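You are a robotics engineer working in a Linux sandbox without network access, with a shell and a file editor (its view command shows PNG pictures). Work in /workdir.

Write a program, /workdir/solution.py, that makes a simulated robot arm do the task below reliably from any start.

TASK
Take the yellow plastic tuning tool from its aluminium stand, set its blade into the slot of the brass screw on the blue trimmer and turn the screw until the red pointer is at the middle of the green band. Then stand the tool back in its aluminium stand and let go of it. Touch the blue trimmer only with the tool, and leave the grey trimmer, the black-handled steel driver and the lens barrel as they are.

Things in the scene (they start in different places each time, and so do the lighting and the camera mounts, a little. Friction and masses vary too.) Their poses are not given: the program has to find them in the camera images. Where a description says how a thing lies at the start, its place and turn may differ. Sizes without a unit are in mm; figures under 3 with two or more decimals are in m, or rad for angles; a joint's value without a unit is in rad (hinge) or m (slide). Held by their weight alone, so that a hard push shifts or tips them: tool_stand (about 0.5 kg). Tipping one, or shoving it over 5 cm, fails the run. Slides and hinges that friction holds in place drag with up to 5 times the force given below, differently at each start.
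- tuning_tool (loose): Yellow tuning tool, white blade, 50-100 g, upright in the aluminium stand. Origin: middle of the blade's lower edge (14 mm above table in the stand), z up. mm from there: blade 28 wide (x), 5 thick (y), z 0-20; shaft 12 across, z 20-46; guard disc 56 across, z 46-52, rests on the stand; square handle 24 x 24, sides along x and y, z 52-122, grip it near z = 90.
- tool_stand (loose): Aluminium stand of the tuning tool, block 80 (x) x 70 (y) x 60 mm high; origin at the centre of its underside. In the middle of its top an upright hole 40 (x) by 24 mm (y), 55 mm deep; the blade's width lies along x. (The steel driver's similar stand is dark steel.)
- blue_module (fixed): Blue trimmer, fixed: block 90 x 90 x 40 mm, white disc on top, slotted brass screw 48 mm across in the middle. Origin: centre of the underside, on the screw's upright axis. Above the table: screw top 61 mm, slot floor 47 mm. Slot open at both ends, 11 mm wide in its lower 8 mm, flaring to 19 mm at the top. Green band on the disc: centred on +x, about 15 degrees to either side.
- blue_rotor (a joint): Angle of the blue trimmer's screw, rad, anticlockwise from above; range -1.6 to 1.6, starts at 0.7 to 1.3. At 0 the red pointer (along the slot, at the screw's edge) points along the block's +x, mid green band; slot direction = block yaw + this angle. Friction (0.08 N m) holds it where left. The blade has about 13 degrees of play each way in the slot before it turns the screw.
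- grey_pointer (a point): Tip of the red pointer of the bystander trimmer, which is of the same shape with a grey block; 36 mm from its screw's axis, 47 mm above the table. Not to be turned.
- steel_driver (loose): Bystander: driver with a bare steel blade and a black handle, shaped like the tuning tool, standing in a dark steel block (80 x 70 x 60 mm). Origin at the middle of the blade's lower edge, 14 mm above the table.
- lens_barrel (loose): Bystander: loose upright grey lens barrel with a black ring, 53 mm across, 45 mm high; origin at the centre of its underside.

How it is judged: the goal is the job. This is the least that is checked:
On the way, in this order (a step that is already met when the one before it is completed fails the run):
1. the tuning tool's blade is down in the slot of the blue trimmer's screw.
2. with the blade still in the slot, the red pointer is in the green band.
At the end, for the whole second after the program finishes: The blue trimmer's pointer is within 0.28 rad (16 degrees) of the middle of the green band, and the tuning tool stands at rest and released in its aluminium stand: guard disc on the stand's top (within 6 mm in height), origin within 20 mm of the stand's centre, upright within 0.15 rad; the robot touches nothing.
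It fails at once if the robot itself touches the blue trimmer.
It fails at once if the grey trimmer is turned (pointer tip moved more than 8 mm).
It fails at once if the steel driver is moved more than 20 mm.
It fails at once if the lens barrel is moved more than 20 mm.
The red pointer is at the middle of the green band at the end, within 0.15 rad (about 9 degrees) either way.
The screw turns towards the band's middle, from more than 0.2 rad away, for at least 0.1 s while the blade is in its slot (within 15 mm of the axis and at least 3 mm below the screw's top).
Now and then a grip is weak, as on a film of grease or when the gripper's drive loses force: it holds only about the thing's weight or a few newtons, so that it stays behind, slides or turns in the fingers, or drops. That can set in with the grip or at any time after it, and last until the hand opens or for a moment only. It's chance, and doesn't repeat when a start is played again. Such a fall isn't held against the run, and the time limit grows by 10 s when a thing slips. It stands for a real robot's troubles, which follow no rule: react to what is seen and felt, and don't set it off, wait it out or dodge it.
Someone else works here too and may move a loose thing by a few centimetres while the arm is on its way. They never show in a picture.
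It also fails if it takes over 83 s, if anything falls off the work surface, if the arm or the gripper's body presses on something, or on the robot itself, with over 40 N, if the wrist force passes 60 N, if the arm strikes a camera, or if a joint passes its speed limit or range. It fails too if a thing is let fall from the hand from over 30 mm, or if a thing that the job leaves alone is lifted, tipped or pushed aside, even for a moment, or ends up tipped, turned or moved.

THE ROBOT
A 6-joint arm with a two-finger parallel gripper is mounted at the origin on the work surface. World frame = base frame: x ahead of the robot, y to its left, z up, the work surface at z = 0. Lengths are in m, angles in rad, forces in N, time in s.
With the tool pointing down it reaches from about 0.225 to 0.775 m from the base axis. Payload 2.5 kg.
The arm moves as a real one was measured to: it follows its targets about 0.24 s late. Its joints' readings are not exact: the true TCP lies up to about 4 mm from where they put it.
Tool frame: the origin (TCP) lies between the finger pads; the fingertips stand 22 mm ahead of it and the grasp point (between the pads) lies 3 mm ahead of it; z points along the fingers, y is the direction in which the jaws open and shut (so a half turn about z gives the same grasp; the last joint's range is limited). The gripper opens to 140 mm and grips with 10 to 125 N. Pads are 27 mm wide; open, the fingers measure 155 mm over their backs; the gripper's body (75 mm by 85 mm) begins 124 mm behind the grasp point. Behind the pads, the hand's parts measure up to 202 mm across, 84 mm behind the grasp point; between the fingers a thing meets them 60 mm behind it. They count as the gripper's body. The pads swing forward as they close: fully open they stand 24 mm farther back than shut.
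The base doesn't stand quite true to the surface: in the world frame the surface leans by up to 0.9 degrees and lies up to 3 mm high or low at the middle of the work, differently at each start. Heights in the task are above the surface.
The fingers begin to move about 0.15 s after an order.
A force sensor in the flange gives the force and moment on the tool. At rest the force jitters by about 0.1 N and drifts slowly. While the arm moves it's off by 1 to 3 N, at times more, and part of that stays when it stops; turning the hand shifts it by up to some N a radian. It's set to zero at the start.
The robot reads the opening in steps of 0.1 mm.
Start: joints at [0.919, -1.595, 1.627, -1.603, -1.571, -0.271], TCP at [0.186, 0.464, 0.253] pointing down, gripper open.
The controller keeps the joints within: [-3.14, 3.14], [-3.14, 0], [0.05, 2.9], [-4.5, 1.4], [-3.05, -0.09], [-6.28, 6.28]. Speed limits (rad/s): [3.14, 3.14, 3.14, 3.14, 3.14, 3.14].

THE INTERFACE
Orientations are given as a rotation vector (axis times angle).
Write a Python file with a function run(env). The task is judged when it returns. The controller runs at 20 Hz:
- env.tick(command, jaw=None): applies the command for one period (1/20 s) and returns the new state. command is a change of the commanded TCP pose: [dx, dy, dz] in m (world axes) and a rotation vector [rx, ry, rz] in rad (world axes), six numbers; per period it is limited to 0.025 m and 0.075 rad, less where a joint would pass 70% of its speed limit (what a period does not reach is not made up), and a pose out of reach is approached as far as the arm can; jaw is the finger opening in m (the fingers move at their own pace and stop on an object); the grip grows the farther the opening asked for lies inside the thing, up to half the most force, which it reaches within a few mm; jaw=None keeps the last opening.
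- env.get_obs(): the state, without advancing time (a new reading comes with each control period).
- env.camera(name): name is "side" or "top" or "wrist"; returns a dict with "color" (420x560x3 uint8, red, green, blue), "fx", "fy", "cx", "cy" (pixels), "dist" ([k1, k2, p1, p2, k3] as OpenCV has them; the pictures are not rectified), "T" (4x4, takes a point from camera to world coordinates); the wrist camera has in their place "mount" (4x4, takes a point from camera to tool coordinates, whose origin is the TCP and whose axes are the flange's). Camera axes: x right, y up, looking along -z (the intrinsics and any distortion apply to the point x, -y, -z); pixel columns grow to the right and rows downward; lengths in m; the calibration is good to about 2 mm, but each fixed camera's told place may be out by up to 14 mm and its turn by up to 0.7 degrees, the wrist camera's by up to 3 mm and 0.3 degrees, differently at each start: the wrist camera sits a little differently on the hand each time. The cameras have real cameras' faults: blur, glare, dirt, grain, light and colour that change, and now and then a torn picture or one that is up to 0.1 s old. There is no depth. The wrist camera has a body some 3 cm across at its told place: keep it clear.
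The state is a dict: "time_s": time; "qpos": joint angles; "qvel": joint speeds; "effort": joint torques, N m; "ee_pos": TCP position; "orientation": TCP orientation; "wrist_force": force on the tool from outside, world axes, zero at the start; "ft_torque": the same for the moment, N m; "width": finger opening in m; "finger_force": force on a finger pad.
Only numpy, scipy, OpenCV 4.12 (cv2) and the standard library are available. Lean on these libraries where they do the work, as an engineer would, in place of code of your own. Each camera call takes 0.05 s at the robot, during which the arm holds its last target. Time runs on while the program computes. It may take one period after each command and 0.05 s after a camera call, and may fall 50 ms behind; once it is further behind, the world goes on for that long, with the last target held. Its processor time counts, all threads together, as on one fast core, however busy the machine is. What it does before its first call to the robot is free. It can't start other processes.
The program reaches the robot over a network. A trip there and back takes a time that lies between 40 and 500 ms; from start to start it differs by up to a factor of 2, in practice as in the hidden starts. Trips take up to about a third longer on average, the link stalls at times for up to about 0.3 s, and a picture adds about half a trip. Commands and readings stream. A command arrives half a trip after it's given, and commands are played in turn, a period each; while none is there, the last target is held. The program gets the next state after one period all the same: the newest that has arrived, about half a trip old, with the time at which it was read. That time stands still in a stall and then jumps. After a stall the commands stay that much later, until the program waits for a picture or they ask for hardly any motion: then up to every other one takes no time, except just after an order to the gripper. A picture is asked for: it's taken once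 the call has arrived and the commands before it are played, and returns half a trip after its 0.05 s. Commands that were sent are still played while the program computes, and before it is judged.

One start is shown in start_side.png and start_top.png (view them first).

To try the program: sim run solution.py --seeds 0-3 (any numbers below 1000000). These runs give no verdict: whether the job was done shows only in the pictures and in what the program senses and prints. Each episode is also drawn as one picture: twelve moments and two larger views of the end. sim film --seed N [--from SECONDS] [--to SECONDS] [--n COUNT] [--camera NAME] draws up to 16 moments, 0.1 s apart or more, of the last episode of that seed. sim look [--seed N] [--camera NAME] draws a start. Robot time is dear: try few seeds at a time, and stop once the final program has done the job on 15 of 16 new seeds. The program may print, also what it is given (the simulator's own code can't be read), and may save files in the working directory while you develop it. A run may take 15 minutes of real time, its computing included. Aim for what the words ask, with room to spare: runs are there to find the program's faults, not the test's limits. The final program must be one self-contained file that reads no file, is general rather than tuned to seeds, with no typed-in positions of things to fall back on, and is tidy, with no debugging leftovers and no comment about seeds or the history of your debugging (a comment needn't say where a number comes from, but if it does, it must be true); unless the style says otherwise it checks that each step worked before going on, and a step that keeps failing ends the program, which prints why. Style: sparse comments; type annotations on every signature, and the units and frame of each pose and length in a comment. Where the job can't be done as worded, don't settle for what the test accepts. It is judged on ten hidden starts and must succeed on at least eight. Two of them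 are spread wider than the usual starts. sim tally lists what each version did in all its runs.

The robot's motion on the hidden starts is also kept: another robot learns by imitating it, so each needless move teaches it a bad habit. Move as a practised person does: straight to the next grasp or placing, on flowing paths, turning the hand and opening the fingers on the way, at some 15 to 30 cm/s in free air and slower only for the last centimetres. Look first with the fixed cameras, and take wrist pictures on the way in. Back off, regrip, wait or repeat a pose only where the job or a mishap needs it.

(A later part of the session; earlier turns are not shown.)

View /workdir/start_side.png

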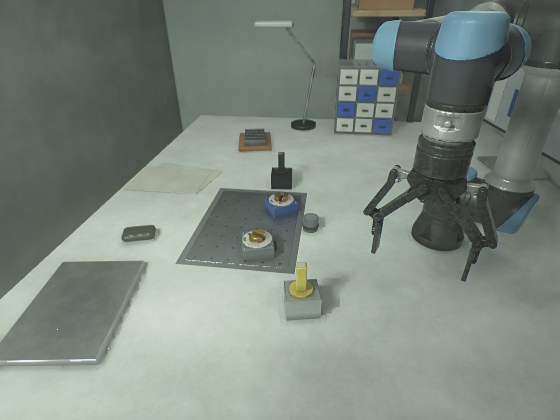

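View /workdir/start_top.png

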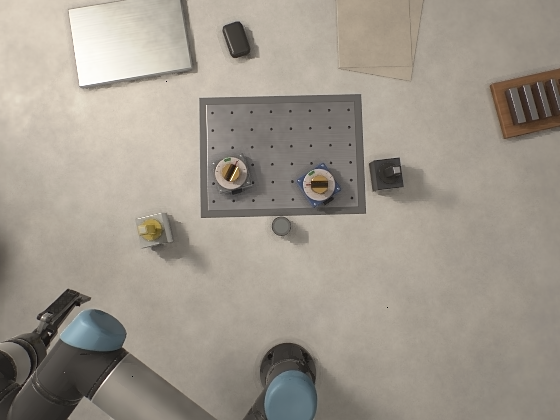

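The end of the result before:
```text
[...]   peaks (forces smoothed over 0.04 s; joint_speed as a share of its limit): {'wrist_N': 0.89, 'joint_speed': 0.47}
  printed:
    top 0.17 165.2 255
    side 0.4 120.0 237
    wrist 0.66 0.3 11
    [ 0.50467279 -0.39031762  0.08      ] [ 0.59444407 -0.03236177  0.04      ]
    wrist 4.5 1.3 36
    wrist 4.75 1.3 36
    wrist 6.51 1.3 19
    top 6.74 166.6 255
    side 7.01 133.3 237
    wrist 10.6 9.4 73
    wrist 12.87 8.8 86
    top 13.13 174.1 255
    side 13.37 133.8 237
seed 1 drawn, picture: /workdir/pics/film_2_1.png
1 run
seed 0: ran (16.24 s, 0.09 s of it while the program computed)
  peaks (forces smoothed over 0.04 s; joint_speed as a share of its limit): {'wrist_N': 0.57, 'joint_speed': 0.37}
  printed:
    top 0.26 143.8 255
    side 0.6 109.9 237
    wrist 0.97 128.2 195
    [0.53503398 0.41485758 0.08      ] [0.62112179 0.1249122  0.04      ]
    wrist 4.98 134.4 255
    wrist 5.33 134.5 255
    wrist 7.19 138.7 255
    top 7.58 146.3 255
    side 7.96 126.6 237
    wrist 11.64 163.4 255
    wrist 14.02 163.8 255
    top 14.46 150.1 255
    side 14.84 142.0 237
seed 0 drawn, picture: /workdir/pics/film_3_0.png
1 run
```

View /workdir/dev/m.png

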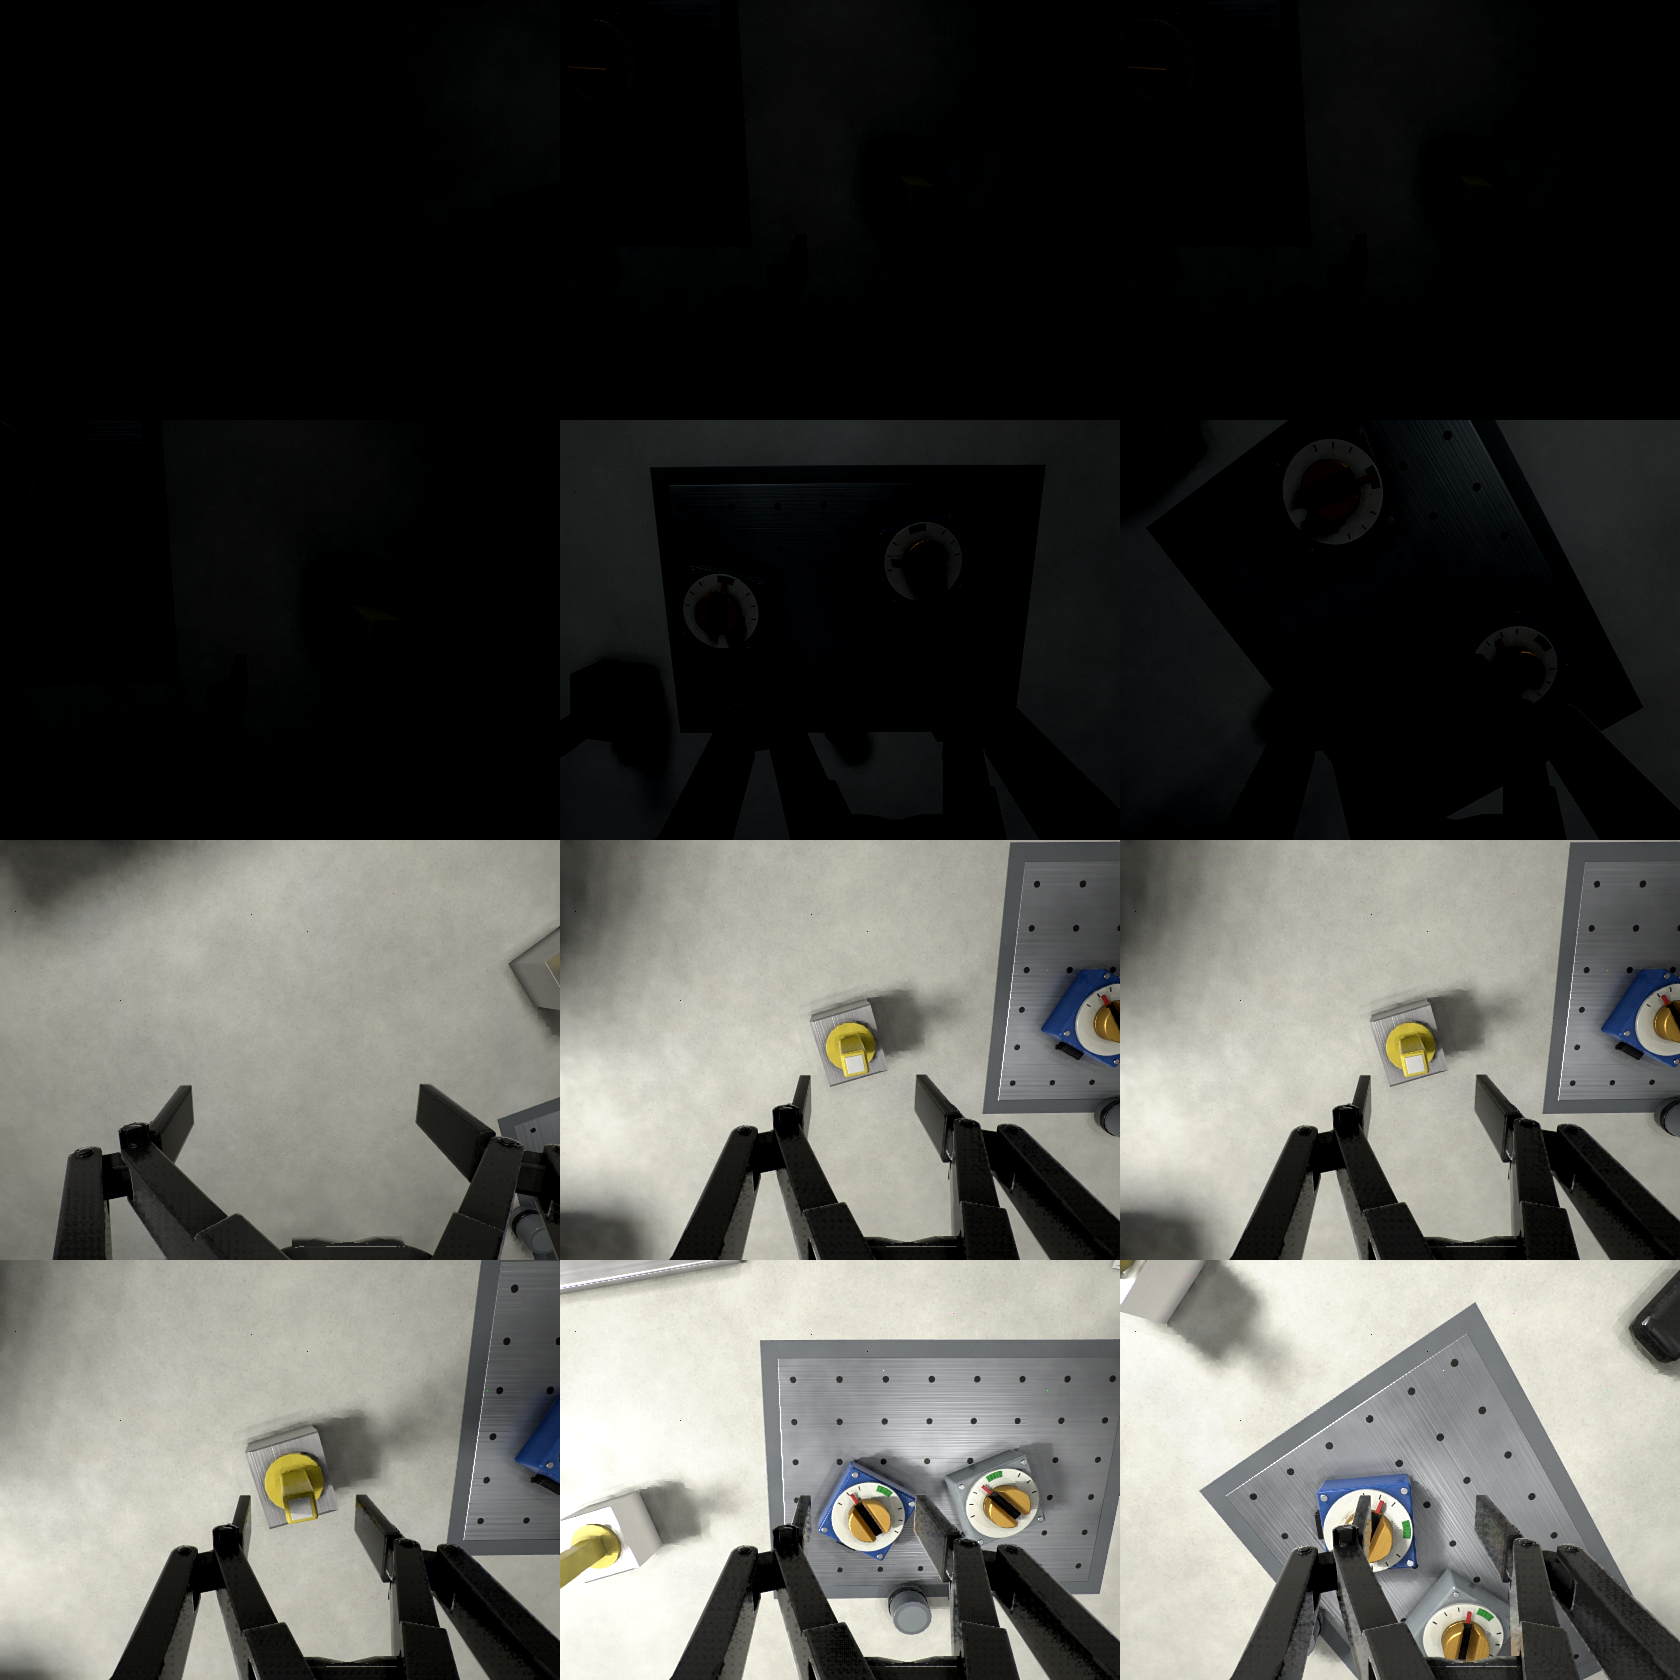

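```bash
cd /workdir; for s in $(seq 0 59); do f=$(sim look --seed $s --camera wrist | awk '{print $2}'); mv $f looks/wrist_$s.png; done; python3 -c "
import cv2,numpy as np,pickle
m=[(round(cv2.imread('looks/wrist_%d.png'%i).mean(),1),i) for i in range(60)]
print([(float(a),b) for a,b in sorted(m)])
log,pics=pickle.load(open('data/p1_1.pkl','rb'))
w=[c['color'][...,::-1] for n,c,a,b in pics if n=='wrist']
w=[np.uint8(np.clip((i/40.)**.5*255,0,255)) for i in w]
cv2.imwrite('dev/m.png',np.vstack([np.hstack(w[:3]),np.hstack(w[3:])]))
ims=[cv2.resize(cv2.imread('looks/wrist_%d.png'%i),None,fx=.3,fy=.3,interpolation=cv2.INTER_AREA) for a,i in sorted(m)]
cv2.imwrite('dev/m2.png',np.vstack([np.hstack(ims[i*10:i*10+10]) for i in range(6)]))
"
```

View /workdir/dev/m.png

View /workdir/dev/m2.png

```text
[(0.0, 5), (0.0, 20), (0.0, 21), (0.0, 22), (0.2, 31), (0.2, 54), (0.3, 1), (0.6, 12), (0.7, 48), (4.1, 19), (6.4, 41), (6.8, 44), (7.9, 18), (13.9, 38), (14.8, 17), (21.9, 32), (22.8, 52), (36.6, 3), (37.2, 59), (37.3, 50), (43.8, 57), (47.5, 7), (53.7, 33), (58.2, 25), (62.4, 28), (66.6, 47), (72.2, 56), (82.3, 8), (84.9, 14), (87.0, 40), (88.1, 37), (89.5, 43), (90.0, 29), (90.5, 2), (90.8, 39), (91.8, 9), (93.8, 30), (94.9, 4), (94.9, 13), (97.8, 16), (97.9, 46), (99.3, 36), (102.0, 34), (103.3, 26), (104.1, 51), (104.7, 49), (105.1, 10), (105.1, 11), (105.7, 55), (107.9, 6), (112.4, 27), (113.8, 15), (114.0, 58), (114.8, 42), (125.2, 45), (128.2, 0), (132.0, 53), (140.2, 35), (154.9, 24), (157.8, 23)]
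```

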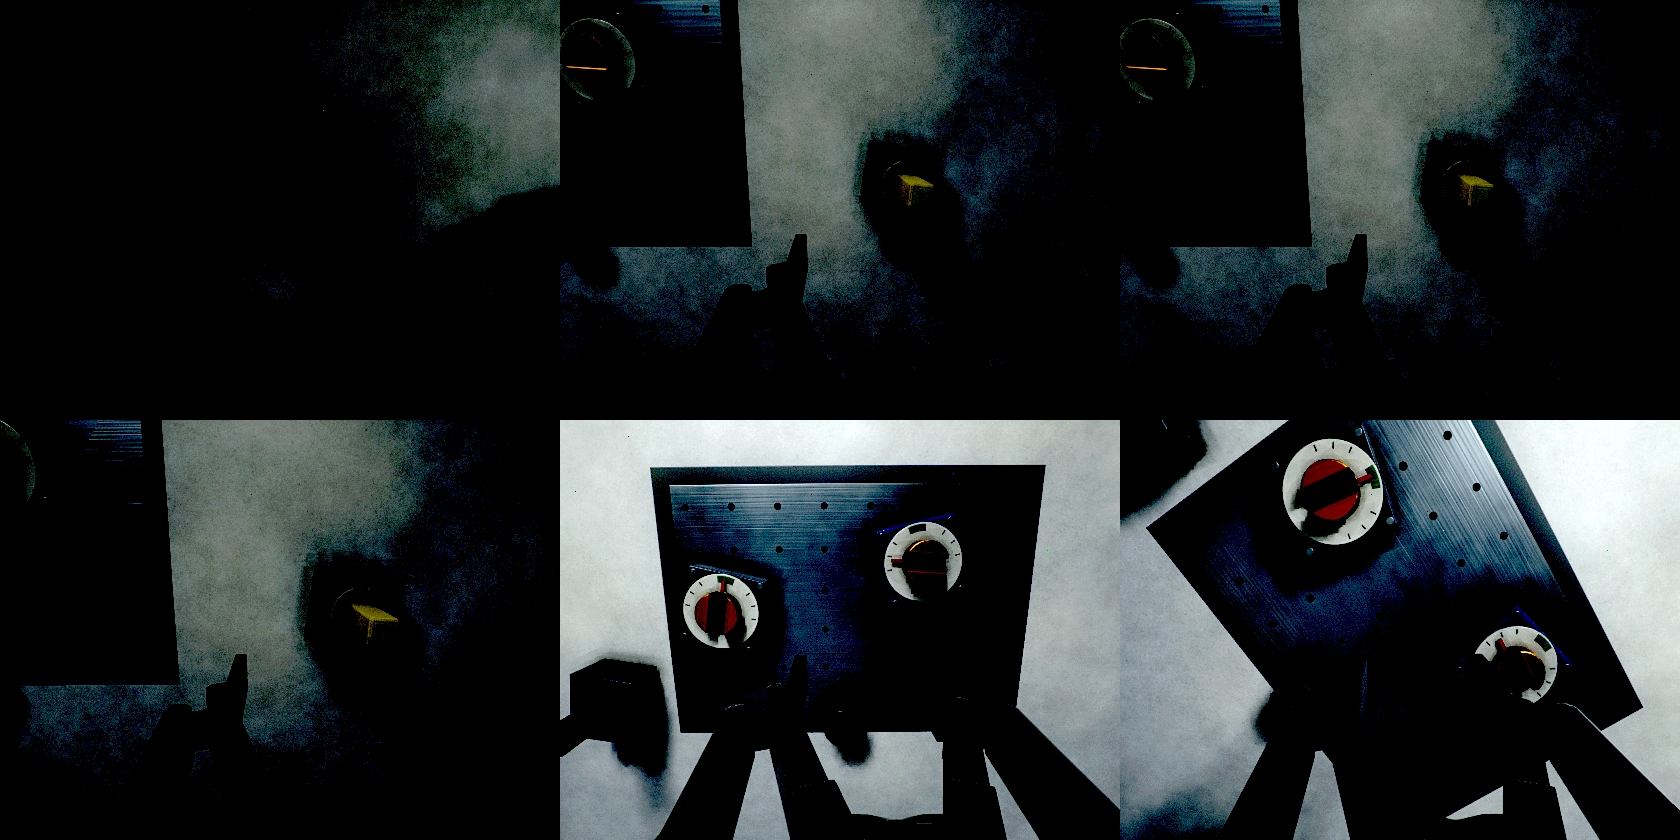

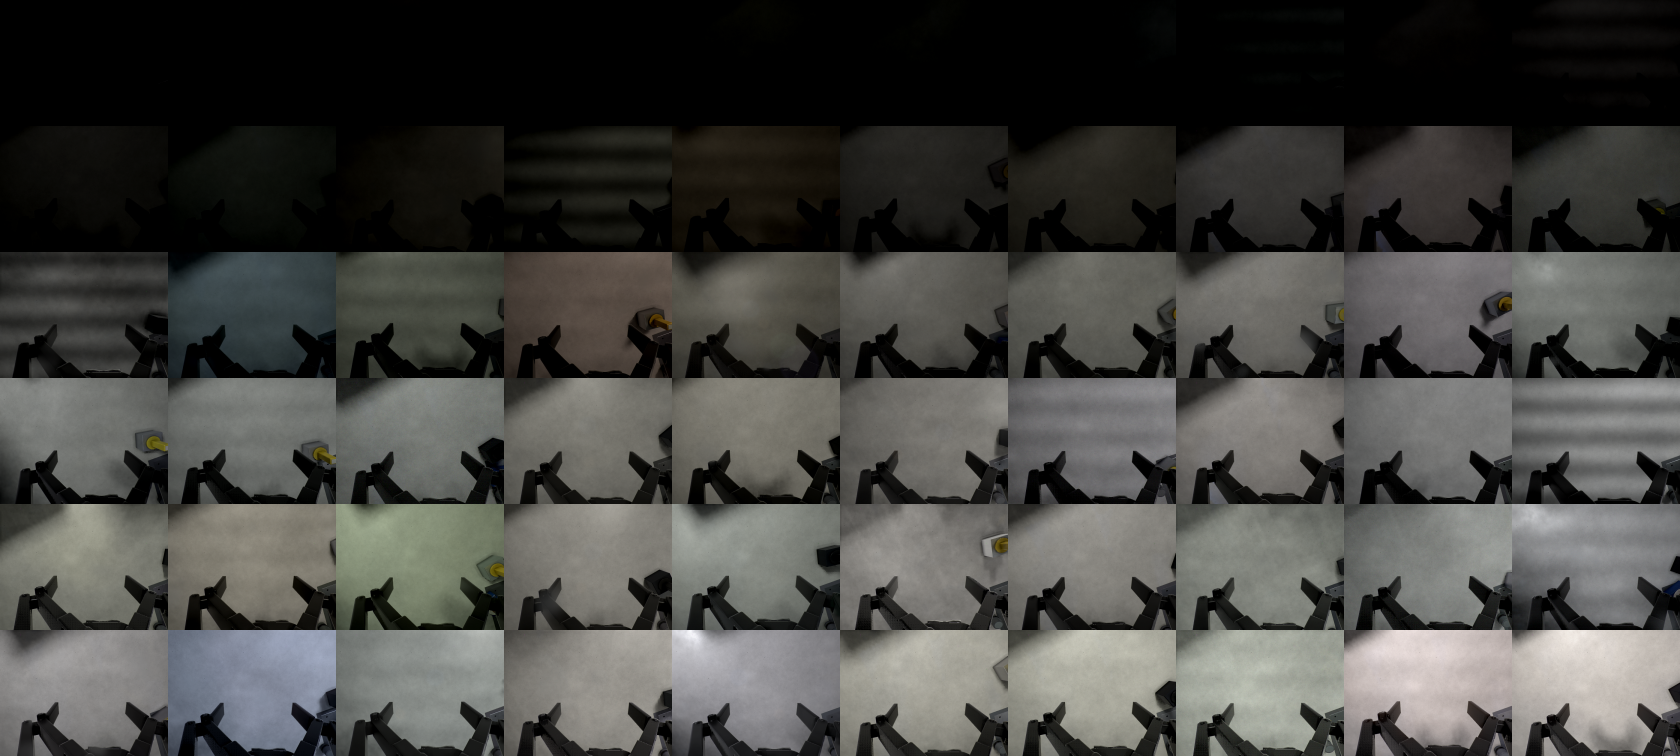

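```bash
cd /workdir; python3 -c "
import cv2,numpy as np,pickle
rows=[]
for k in (1,2):
  log,pics=pickle.load(open('data/p1_%d.pkl'%k,'rb'))
  for nn in ('top','side'):
    rows+=[np.hstack([c['color'][...,::-1] for n,c,a,b in pics if n==nn])]
    print([c['T'].round(3) for n,c,a,b in pics if n==nn][0])
cv2.imwrite('dev/m.png',np.vstack(rows))"
```

View /workdir/dev/m.png

```text
[[-0.02   0.995 -0.1    0.383]
 [-1.    -0.021 -0.005  0.022]
 [-0.007  0.1    0.995  1.213]
 [ 0.     0.     0.     1.   ]]
[[-0.988  0.079 -0.132  0.352]
 [-0.154 -0.524  0.837  0.981]
 [-0.003  0.848  0.53   0.667]
 [ 0.     0.     0.     1.   ]]
[[-0.013  0.995 -0.102  0.396]
 [-1.    -0.014 -0.006 -0.003]
 [-0.007  0.102  0.995  1.2  ]
 [ 0.     0.     0.     1.   ]]
[[-0.983  0.115 -0.144  0.344]
 [-0.183 -0.521  0.834  0.962]
 [ 0.021  0.846  0.533  0.661]
 [ 0.     0.     0.     1.   ]]
```

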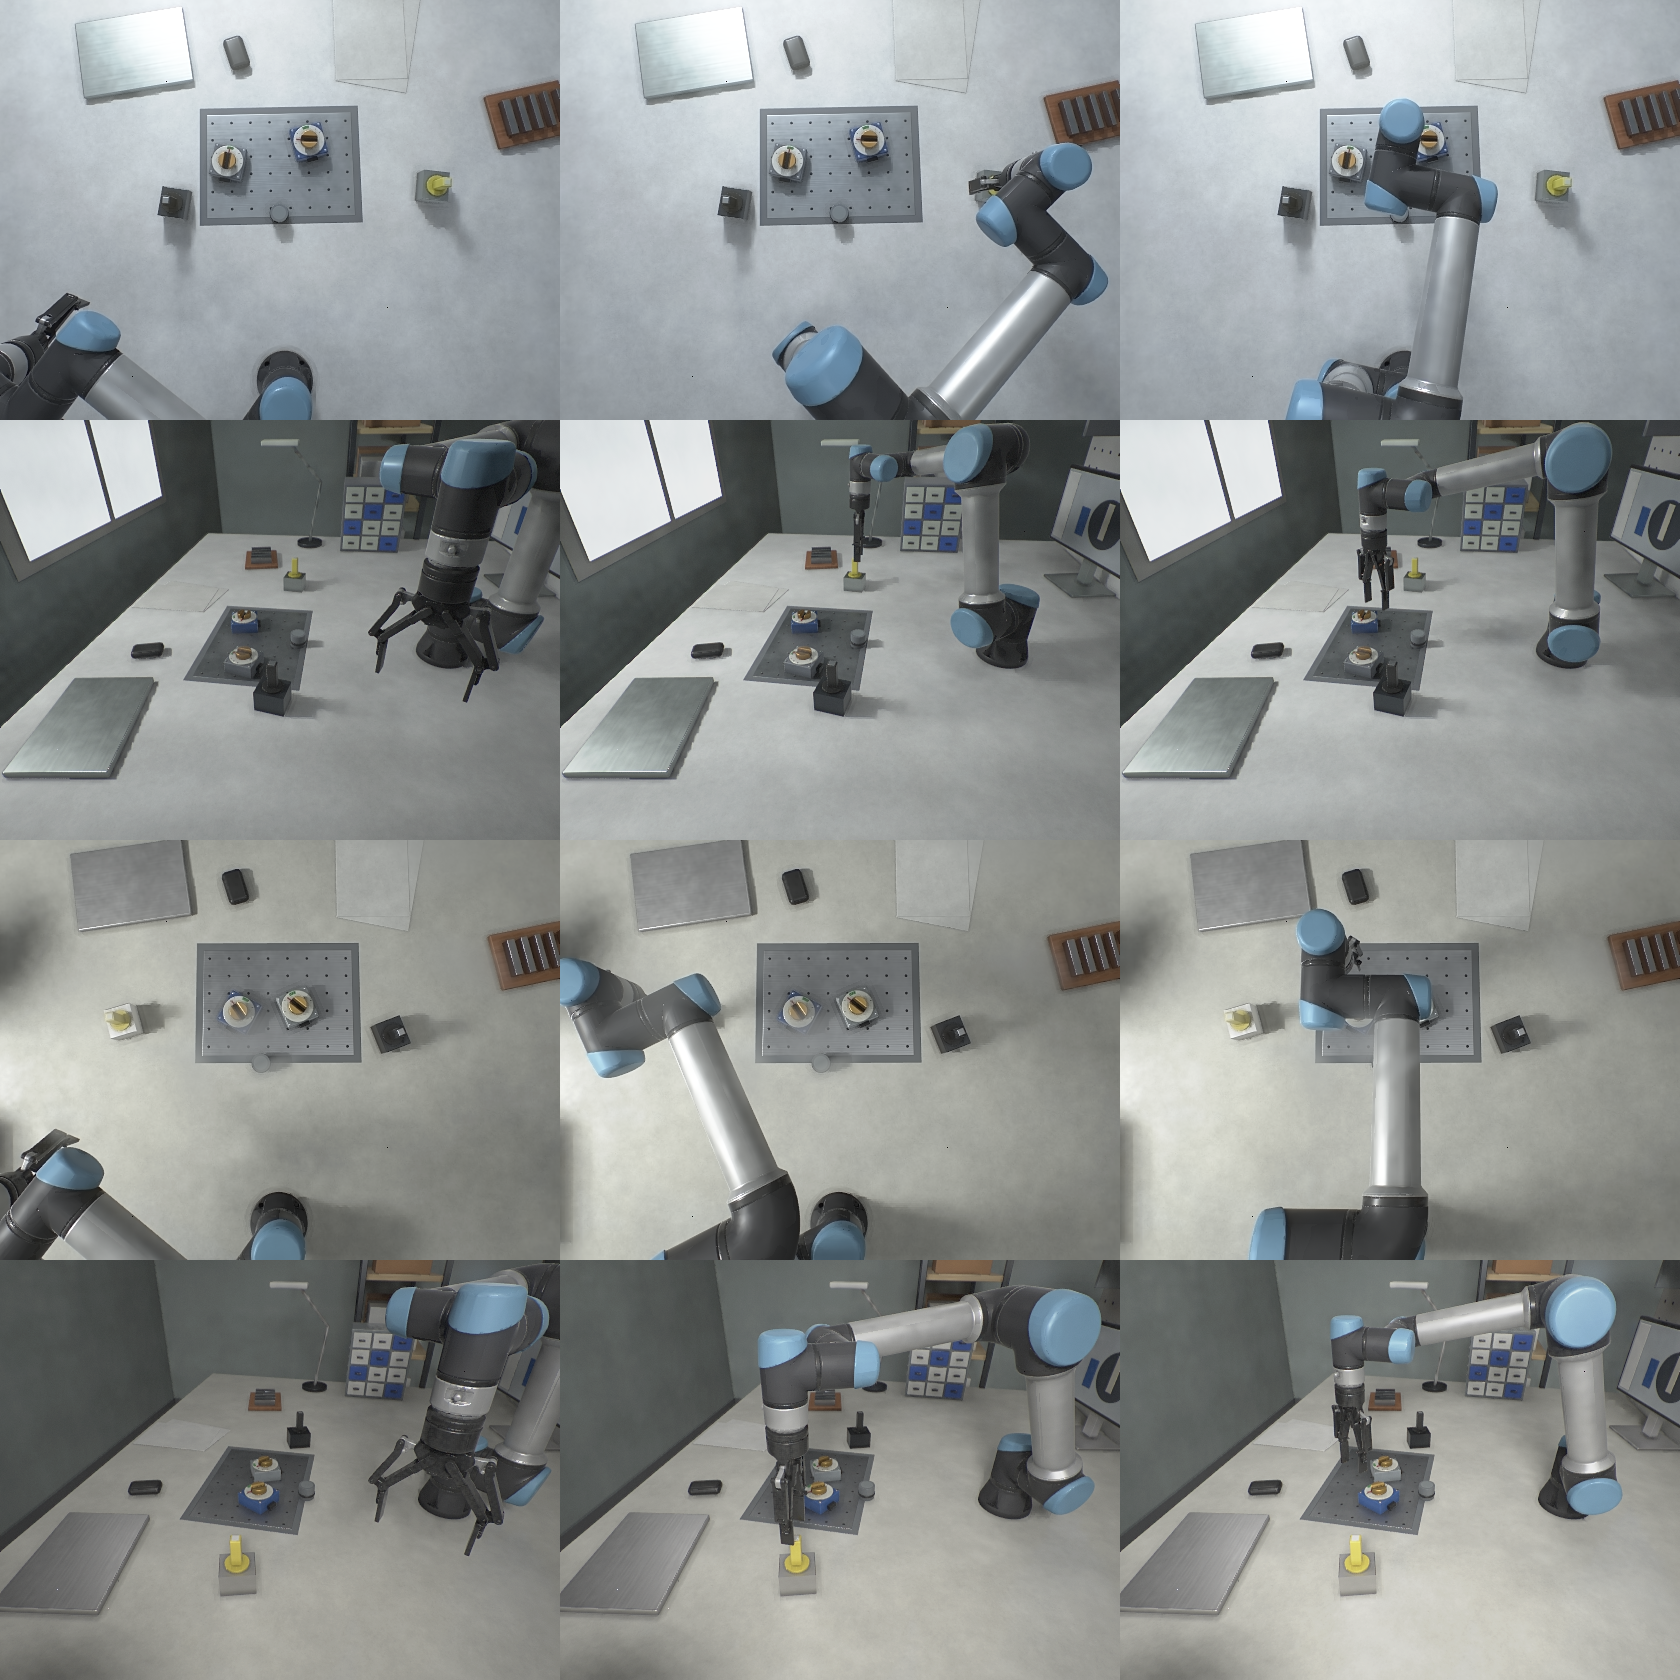

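```bash
cd /workdir; cat > dev/z.py <<'E'
import cv2,numpy as np,pickle
from scipy.spatial.transform import Rotation as R
from scipy.optimize import least_squares
L=[pickle.load(open('data/p1_%d.pkl'%k,'rb')) for k in (1,2)]
def crop(im,u,v,r,s): return cv2.resize(im[v-r:v+r,u-r:u+r,::-1],(s,s),interpolation=cv2.INTER_CUBIC)
P=[[c['color'] for n,c,a,b in l[1]] for l in L]
r1=[crop(P[1][5],292,218,70,420),crop(P[1][3],292,205,55,420),crop(P[1][8],308,252,65,420),crop(P[1][9],248,270,70,420)]
r2=[crop(P[0][0],309,141,28,420),crop(P[0][0],434,186,28,420),crop(P[0][1],244,200,28,420),crop(P[0][1],294,156,28,420)]
r3=[crop(P[1][0],238,169,28,420),crop(P[1][0],123,180,28,420),crop(P[1][1],257,238,28,420),crop(P[1][1],237,306,36,420)]
r4=[crop(P[1][1],455,75,70,420),crop(P[1][7],260,110,80,420),crop(P[0][10],310,160,80,420),crop(P[0][6],480,220,80,420)]
cv2.imwrite('dev/m.png',np.vstack([np.hstack(r) for r in (r1,r2,r3,r4)]))
def fk(q,p):
    T=np.eye(4)
    for th,d,a,al in zip(q,[p[0],0,0,p[3],p[4],p[5]],[0,p[1],p[2],0,0,0],[np.pi/2,0,0,np.pi/2,-np.pi/2,0]):
        c,s=np.cos(th),np.sin(th);ca,sa=np.cos(al),np.sin(al)
        T=T@np.array([[c,-s*ca,s*sa,a*c],[s,c*ca,-c*sa,a*s],[0,sa,ca,d],[0,0,0,1]])
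    return T
O=[o for l in L for _,_,o in l[0][::5]]
for base in (0,np.pi):
    f=lambda p:np.concatenate([fk(o['qpos']+[base,0,0,0,0,0],p)[:3,3]-o['ee_pos'] for o in O])
    p0=np.array([.1625,-.425,-.3922,.1333,.0997,.3])
    s=least_squares(lambda p:np.r_[f(p),(p-p0)[:1]*1],p0);print(base,s.x.round(4),np.abs(s.fun).max())
o=O[0];print(fk(o['qpos']+[np.pi,0,0,0,0,0],s.x)[:3,:3].T@R.from_rotvec(o['orientation']).as_matrix())
for l in L:
  for i,(p,r,o) in enumerate(l[0][:95]):
    if i%2==0: print(i,round(o['time_s'],3),(p*1e3).round(1),((o['ee_pos']-p)*1e3).round(1),o['wrist_force'].round(1),o['ft_torque'].round(2),round(o['width'],4),round(o['finger_force'],1))
E
python3 dev/z.py
```

View /workdir/dev/m.png

```text
0 [ 0.1625  0.4001 -0.3272 -0.134  -0.8202 -0.4676] 0.046073891281946194
3.141592653589793 [ 0.1625 -0.425  -0.392   0.134   0.1     0.3214] 2.2723998527318656e-07
[[ 9.79794540e-16  1.00000000e+00  2.89281518e-16]
 [-1.00000000e+00  1.01694164e-15  1.07364217e-16]
 [ 1.03038842e-16 -2.90304757e-16  1.00000000e+00]]
0 0.767 [185.8 464.2 253.2] [-0.  0.  0.] [0.1 0.1 0.1] [-0.01  0.    0.01] 0.14 0.0
2 0.875 [186.2 463.2 253.2] [-0.4  1.  -0. ] [-0.2 -0.   0. ] [-0.   -0.01  0.01] 0.14 0.0
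4 0.967 [187.4 459.9 253.1] [-1.6  4.3  0.1] [-0.1  0.2  0. ] [-0.   -0.   -0.01] 0.14 0.0
6 1.075 [190.  452.9 253. ] [-4.1 11.1  0.2] [-0.   0.4 -0.2] [ 0.02  0.01 -0.  ] 0.1239 0.0
8 1.175 [194.3 441.5 252.8] [-8.  21.6  0.3] [-0.1  0.9 -0.4] [ 0.05 -0.   -0.  ] 0.0989 0.0
10 1.267 [200.5 425.  252.6] [-13.3  35.7   0.5] [-0.1  1.   0.3] [0.06 0.02 0.01] 0.076 0.0
12 1.375 [208.6 403.1 252.3] [-19.3  51.7   0.8] [-0.1  1.4  0.5] [0.09 0.04 0.02] 0.07 0.0
14 1.467 [218.8 375.7 251.8] [-26.2  70.6   1.2] [ 0.1  1.6 -0.6] [0.1  0.03 0.  ] 0.07 0.0
16 1.575 [231.  343.1 251.3] [-32.6  88.5   1.5] [-0.5  1.9 -0.8] [ 0.1   0.04 -0.  ] 0.07 0.0
18 1.667 [245.1 305.4 250.7] [-40.3 110.    2. ] [-1.   1.5 -0.4] [0.06 0.03 0.  ] 0.07 0.0
20 1.767 [260.8 263.2 250.1] [-48.  131.6   2.5] [-1.2  1.7 -0.2] [0.12 0.05 0.01] 0.07 0.0
22 1.875 [278.  217.2 249.4] [-53.7 148.9   3. ] [-0.3  1.9  1.2] [0.11 0.05 0.01] 0.07 0.0
24 1.975 [296.3 168.  248.6] [-58.9 165.6   3.5] [-0.8  1.4  0.3] [0.11 0.04 0.02] 0.07 0.0
26 2.067 [315.6 116.5 247.8] [-64.3 182.9   3.9] [-1.2  0.9 -0.2] [0.08 0.05 0.01] 0.07 0.0
28 2.167 [335.3  63.6 247. ] [-67.5 194.4   4.1] [-0.1  1.3 -1. ] [0.04 0.04 0.01] 0.07 0.0
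30 2.267 [355.2  10.3 246.2] [-70.1 203.9   4. ] [-0.1  0.1  0.8] [0.02 0.02 0.  ] 0.07 0.0
32 2.367 [374.9 -42.6 245.4] [-72.4 211.9   3.9] [-0.6  0.6  0.3] [0.02 0.02 0.01] 0.07 0.0
34 2.467 [394.2 -94.1 244.6] [-74.1 217.9   3.8] [-1.3 -0.6 -0.1] [0.02 0.05 0.01] 0.07 0.0
36 2.575 [ 412.5 -143.3  243.8] [-73.8 217.5   3.6] [-1.7  1.6 -0.5] [0.03 0.02 0.03] 0.07 0.0
38 2.675 [ 429.7 -189.4  243.1] [-73.7 217.5   3.8] [-1.1  0.1  1. ] [0.03 0.02 0.01] 0.07 0.0
40 2.758 [ 445.4 -231.5  242.5] [-75.2 221.    4.1] [-2.9 -0.4  1.8] [0.02 0.03 0.  ] 0.07 0.0
42 2.875 [ 459.5 -269.2  241.9] [-69.4 204.3   4.4] [-2.4  1.1 -0.4] [0.02 0.   0.01] 0.07 0.0
44 2.967 [ 471.7 -301.9  241.4] [-66.3 194.5   4.6] [-3.5 -0.   0.2] [-0.01 -0.01  0.  ] 0.07 0.0
46 3.067 [ 481.9 -329.2  240.9] [-60.7 177.3   4.7] [-3.4 -0.4 -0.3] [-0.03 -0.01  0.  ] 0.07 0.0
48 3.158 [ 490.  -351.1  240.6] [-55.6 161.    4.5] [-1.8 -1.5 -0. ] [-0.07 -0.01 -0.01] 0.07 0.0
50 3.267 [ 496.2 -367.6  240.4] [-47.6 136.8   4. ] [-3.1 -0.2 -0.4] [-0.08 -0.03 -0.  ] 0.07 0.0
52 3.367 [ 500.5 -379.   240.2] [-40.6 115.6   3.4] [-3.8 -0.3 -0.5] [-0.08 -0.02  0.02] 0.07 0.0
54 3.475 [ 503.1 -386.   240.1] [-33.1  93.    2.7] [-2.4  0.1  0.1] [-0.07 -0.02  0.01] 0.07 0.0
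56 3.567 [ 504.3 -389.3  240. ] [-27.4  76.4   2.1] [-3.8 -0.7 -0.9] [-0.08 -0.02 -0.01] 0.07 0.0
58 3.675 [ 504.7 -390.3  240. ] [-21.5  59.3   1.4] [-3.7 -0.2 -0.9] [-0.05 -0.   -0.01] 0.07 0.0
60 3.775 [ 504.7 -390.3  240. ] [-17.5  47.9   1. ] [-3.2  0.3 -0.3] [-0.05  0.03 -0.01] 0.07 0.0
62 3.875 [ 504.7 -390.3  240. ] [-15.   40.5   0.7] [-3.6  0.3 -0.2] [-0.03 -0.03 -0.01] 0.07 0.0
64 3.95 [ 504.7 -390.3  240. ] [-13.8  37.2   0.6] [-3.6  0.  -0.4] [-0.01  0.01 -0.  ] 0.07 0.0
66 4.075 [ 504.7 -390.3  240. ] [-12.8  34.4   0.5] [-3.7  0.9 -0.5] [0.   0.02 0.01] 0.07 0.0
68 4.175 [ 504.7 -390.3  240. ] [-12.5  33.4   0.5] [-3.5  0.6 -0.3] [ 0.02  0.02 -0.01] 0.07 0.0
70 4.808 [ 504.7 -390.3  239.9] [-12.2  32.7   0.6] [-4.   0.6 -0.5] [0.02 0.04 0.01] 0.07 0.0
72 4.908 [ 504.7 -390.3  238.3] [-12.2  32.7   2.2] [-4.   0.6 -0.5] [ 0.03  0.04 -0.01] 0.07 0.0
74 5.0 [ 504.7 -390.3  233.3] [-12.2  32.7   7.2] [-4.   0.4 -0.4] [ 0.02  0.03 -0.02] 0.07 0.0
76 5.108 [ 504.7 -390.3  224.7] [-12.2  32.7  15.5] [-3.7  0.5  0.2] [0.03 0.02 0.  ] 0.07 0.0
78 5.183 [ 504.7 -390.3  213.6] [-12.2  32.7  25.5] [-3.8  0.7  0.9] [ 0.02  0.01 -0.01] 0.07 0.0
80 5.3 [ 504.7 -390.3  201.4] [-12.1  32.6  33.5] [-3.7 -0.   1. ] [ 0.02  0.01 -0.01] 0.07 0.0
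82 5.408 [ 504.7 -390.3  190.3] [-12.1  32.6  37.6] [-3.8 -0.4  0.5] [ 0.03  0.   -0.03] 0.07 0.0
84 5.5 [ 504.7 -390.3  181.7] [-12.1  32.5  38.1] [-3.5 -0.3  0.5] [ 0.05  0.   -0.02] 0.07 0.0
86 5.6 [ 504.7 -390.3  176.7] [-12.   32.5  32.8] [-4.3  0.9 -0. ] [0.02 0.03 0.  ] 0.07 0.0
88 5.708 [ 504.7 -390.3  175.1] [-12.1  32.5  23.1] [-3.6 -0.2 -0.7] [ 0.02  0.01 -0.02] 0.07 0.0
90 5.8 [ 504.7 -390.3  175. ] [-12.1  32.6  14.9] [-3.2 -0.1 -0.3] [ 0.03  0.01 -0.02] 0.07 0.0
92 5.892 [ 504.7 -390.3  175. ] [-12.2  32.7   8.7] [-3.8  0.5 -0.4] [ 0.03  0.03 -0.  ] 0.07 0.0
94 6.0 [ 504.7 -390.3  175. ] [-12.2  32.7   4.3] [-4.5 -0.4  0.4] [ 0.02  0.01 -0.01] 0.07 0.0
0 1.125 [185.8 464.2 253.2] [-0.  0. -0.] [-0.1 -0.1 -0. ] [ 0.01 -0.02  0.01] 0.14 0.0
2 1.2 [186.2 464.1 253.2] [-0.4  0.1  0. ] [ 0.1  0.1 -0.1] [ 0.02 -0.01  0.01] 0.14 0.0
4 1.325 [187.6 463.9 253.1] [-1.7  0.3  0.1] [ 0.1 -0.1 -0.1] [ 0.   -0.   -0.01] 0.14 0.0
6 1.408 [190.4 463.5 253. ] [-4.6  0.7  0.2] [0.3 0.1 0. ] [-0.    0.01  0.  ] 0.14 0.0
8 1.525 [195.1 462.9 252.8] [-9.2  1.3  0.4] [-0.1 -0.  -0.2] [ 0.01 -0.   -0.  ] 0.1198 0.0
10 1.617 [201.9 461.9 252.6] [-15.7   2.2   0.6] [ 0.   0.  -0.2] [0.01 0.01 0.01] 0.0968 0.0
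12 1.7 [210.8 460.6 252.2] [-23.9   3.4   0.9] [-0.3  0.2 -0.5] [-0.01  0.02 -0.  ] 0.076 0.0
14 1.808 [222.  459.1 251.8] [-33.    4.7   1.3] [-0.3  0.2 -0.5] [-0.01  0.03  0.01] 0.07 0.0
16 1.917 [235.3 457.2 251.3] [-42.6   6.1   1.6] [-0.   0.2 -0.2] [0.02 0.02 0.01] 0.07 0.0
18 2.0 [250.7 455.  250.7] [-53.7   7.6   2.1] [-0.7  0.2 -0.4] [0.03 0.05 0.01] 0.07 0.0
20 2.108 [268.  452.6 250.1] [-63.3   9.1   2.5] [-0.6  0.5 -0.5] [ 0.    0.04 -0.01] 0.07 0.0
22 2.217 [286.8 449.9 249.4] [-72.   10.4   2.7] [-1.5 -0.3 -0.4] [0.   0.06 0.02] 0.07 0.0
24 2.325 [306.9 447.1 248.6] [-79.5  11.5   3.1] [-0.1  0.3 -0.1] [-0.01  0.04  0.  ] 0.07 0.0
26 2.4 [327.9 444.1 247.8] [-90.4  13.1   3.5] [-0.   0.2 -0.8] [0.01 0.02 0.01] 0.07 0.0
28 2.525 [349.5 441.1 247. ] [-92.7  13.6   3.6] [-0.4 -0.3  0.2] [-0.    0.02  0.  ] 0.07 0.0
30 2.617 [371.3 438.  246.2] [-98.6  14.5   3.8] [ 0.6 -0.1 -0.3] [ 0.   -0.01 -0.  ] 0.07 0.0
32 2.733 [393.  434.9 245.4] [-98.1  14.6   3.9] [ 1.5 -0.1 -1.3] [-0.03 -0.02 -0.02] 0.07 0.0
34 2.817 [414.  432.  244.6] [-102.4   15.2    4.1] [ 1.5 -0.3  0.1] [-0.03 -0.03  0.  ] 0.07 0.0
36 2.917 [434.1 429.1 243.8] [-101.7   15.2    4.1] [ 2.3 -0.4 -0.5] [-0.01 -0.02 -0.02] 0.07 0.0
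38 3.0 [452.9 426.5 243.1] [-102.8   15.4    4.2] [ 1.5 -2.4  0. ] [-0.03 -0.07 -0.03] 0.07 0.0
40 3.125 [470.1 424.  242.4] [-93.2  14.    3.8] [ 2.2 -1.5 -0.8] [-0.07 -0.08 -0.01] 0.07 0.0
42 3.233 [485.5 421.8 241.9] [-85.7  13.    3.6] [ 3.  -2.1 -0.9] [-0.05 -0.1  -0.03] 0.07 0.0
44 3.325 [498.9 420.  241.4] [-80.3  12.1   3.4] [ 3.5 -2.8 -0.5] [-0.07 -0.09 -0.02] 0.07 0.0
46 3.425 [510.1 418.4 240.9] [-72.   10.9   3. ] [ 2.5 -2.4  0.1] [-0.08 -0.13 -0.01] 0.07 0.0
48 3.508 [519.  417.1 240.6] [-65.7   9.9   2.8] [ 3.7 -1.9 -1. ] [-0.1  -0.13 -0.04] 0.07 0.0
50 3.625 [525.7 416.2 240.4] [-53.    8.    2.3] [ 2.9 -3.2 -1.1] [-0.11 -0.13 -0.04] 0.07 0.0
52 3.725 [530.4 415.5 240.2] [-43.    6.5   1.8] [ 2.6 -3.  -0.3] [-0.1  -0.13 -0.03] 0.07 0.0
54 3.825 [533.3 415.1 240.1] [-33.2   5.    1.4] [ 3.9 -3.2 -0.2] [-0.12 -0.15 -0.03] 0.07 0.0
56 3.9 [534.6 414.9 240. ] [-26.5   4.    1.1] [ 3.6 -3.6 -0.9] [-0.12 -0.14 -0.04] 0.07 0.0
58 4.025 [535.  414.9 240. ] [-16.1   2.4   0.7] [ 3.4 -2.5 -0.2] [-0.1  -0.17 -0.02] 0.07 0.0
60 4.117 [535.  414.9 240. ] [-10.3   1.6   0.5] [ 4.  -4.2 -0.2] [-0.13 -0.16 -0.05] 0.07 0.0
62 4.217 [535.  414.9 240. ] [-5.8  0.9  0.2] [ 4.1 -3.6  0.1] [-0.11 -0.16 -0.04] 0.07 0.0
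64 4.317 [535.  414.9 240. ] [-3.   0.4  0.1] [ 3.4 -3.3 -0.7] [-0.13 -0.12 -0.04] 0.07 0.0
66 4.425 [535.  414.9 240. ] [-1.3  0.2  0. ] [ 3.  -3.5 -0.7] [-0.12 -0.12 -0.03] 0.07 0.0
68 4.525 [535.  414.9 240. ] [-0.6  0.1  0.1] [ 3.3 -3.5 -0.1] [-0.14 -0.09 -0.03] 0.07 0.0
70 5.392 [535.  414.9 239.9] [-0.   0.1  0.1] [ 2.9 -3.7 -0.2] [-0.1  -0.08 -0.03] 0.07 0.0
72 5.475 [535.  414.9 238.3] [-0.   0.   1.7] [ 2.9 -3.7 -0.2] [-0.12 -0.09 -0.03] 0.07 0.0
74 5.583 [535.  414.9 233.3] [0.  0.  6.8] [ 3.  -3.8 -0.2] [-0.12 -0.1  -0.05] 0.07 0.0
76 5.683 [535.  414.9 224.7] [ 0.   0.  15.3] [ 3.1 -3.8 -0. ] [-0.12 -0.1  -0.04] 0.07 0.0
78 5.783 [535.  414.9 213.6] [ 0.   0.  26.1] [ 3.1 -3.8  0.1] [-0.1  -0.08 -0.04] 0.07 0.0
80 5.875 [535.  414.9 201.4] [ 0.1  0.  36.6] [ 3.7 -3.8  0.3] [-0.11 -0.1  -0.05] 0.07 0.0
82 5.983 [535.  414.9 190.3] [ 0.1  0.1 43.6] [ 3.6 -3.2  1. ] [-0.09 -0.12 -0.04] 0.07 0.0
84 6.067 [535.  414.9 181.7] [ 0.1  0.1 46.9] [ 3.8 -3.1  0.6] [-0.11 -0.14 -0.05] 0.07 0.0
86 6.15 [535.  414.9 176.7] [ 0.2  0.1 45. ] [ 3.8 -3.3  0.8] [-0.11 -0.14 -0.05] 0.07 0.0
88 6.275 [535.  414.9 175.1] [ 0.2  0.2 34. ] [ 3.3 -3.4  0.3] [-0.09 -0.13 -0.05] 0.07 0.0
90 6.375 [535.  414.9 175. ] [ 0.2  0.1 23.6] [ 4.3 -3.6 -0.3] [-0.11 -0.15 -0.05] 0.07 0.0
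92 6.492 [535.  414.9 175. ] [ 0.1  0.1 13.1] [ 3.2 -3.6 -0.5] [-0.12 -0.13 -0.05] 0.07 0.0
94 6.592 [535.  414.9 175. ] [0.1 0.  6.9] [ 3.4 -3.6 -0.4] [-0.11 -0.12 -0.02] 0.07 0.0
```

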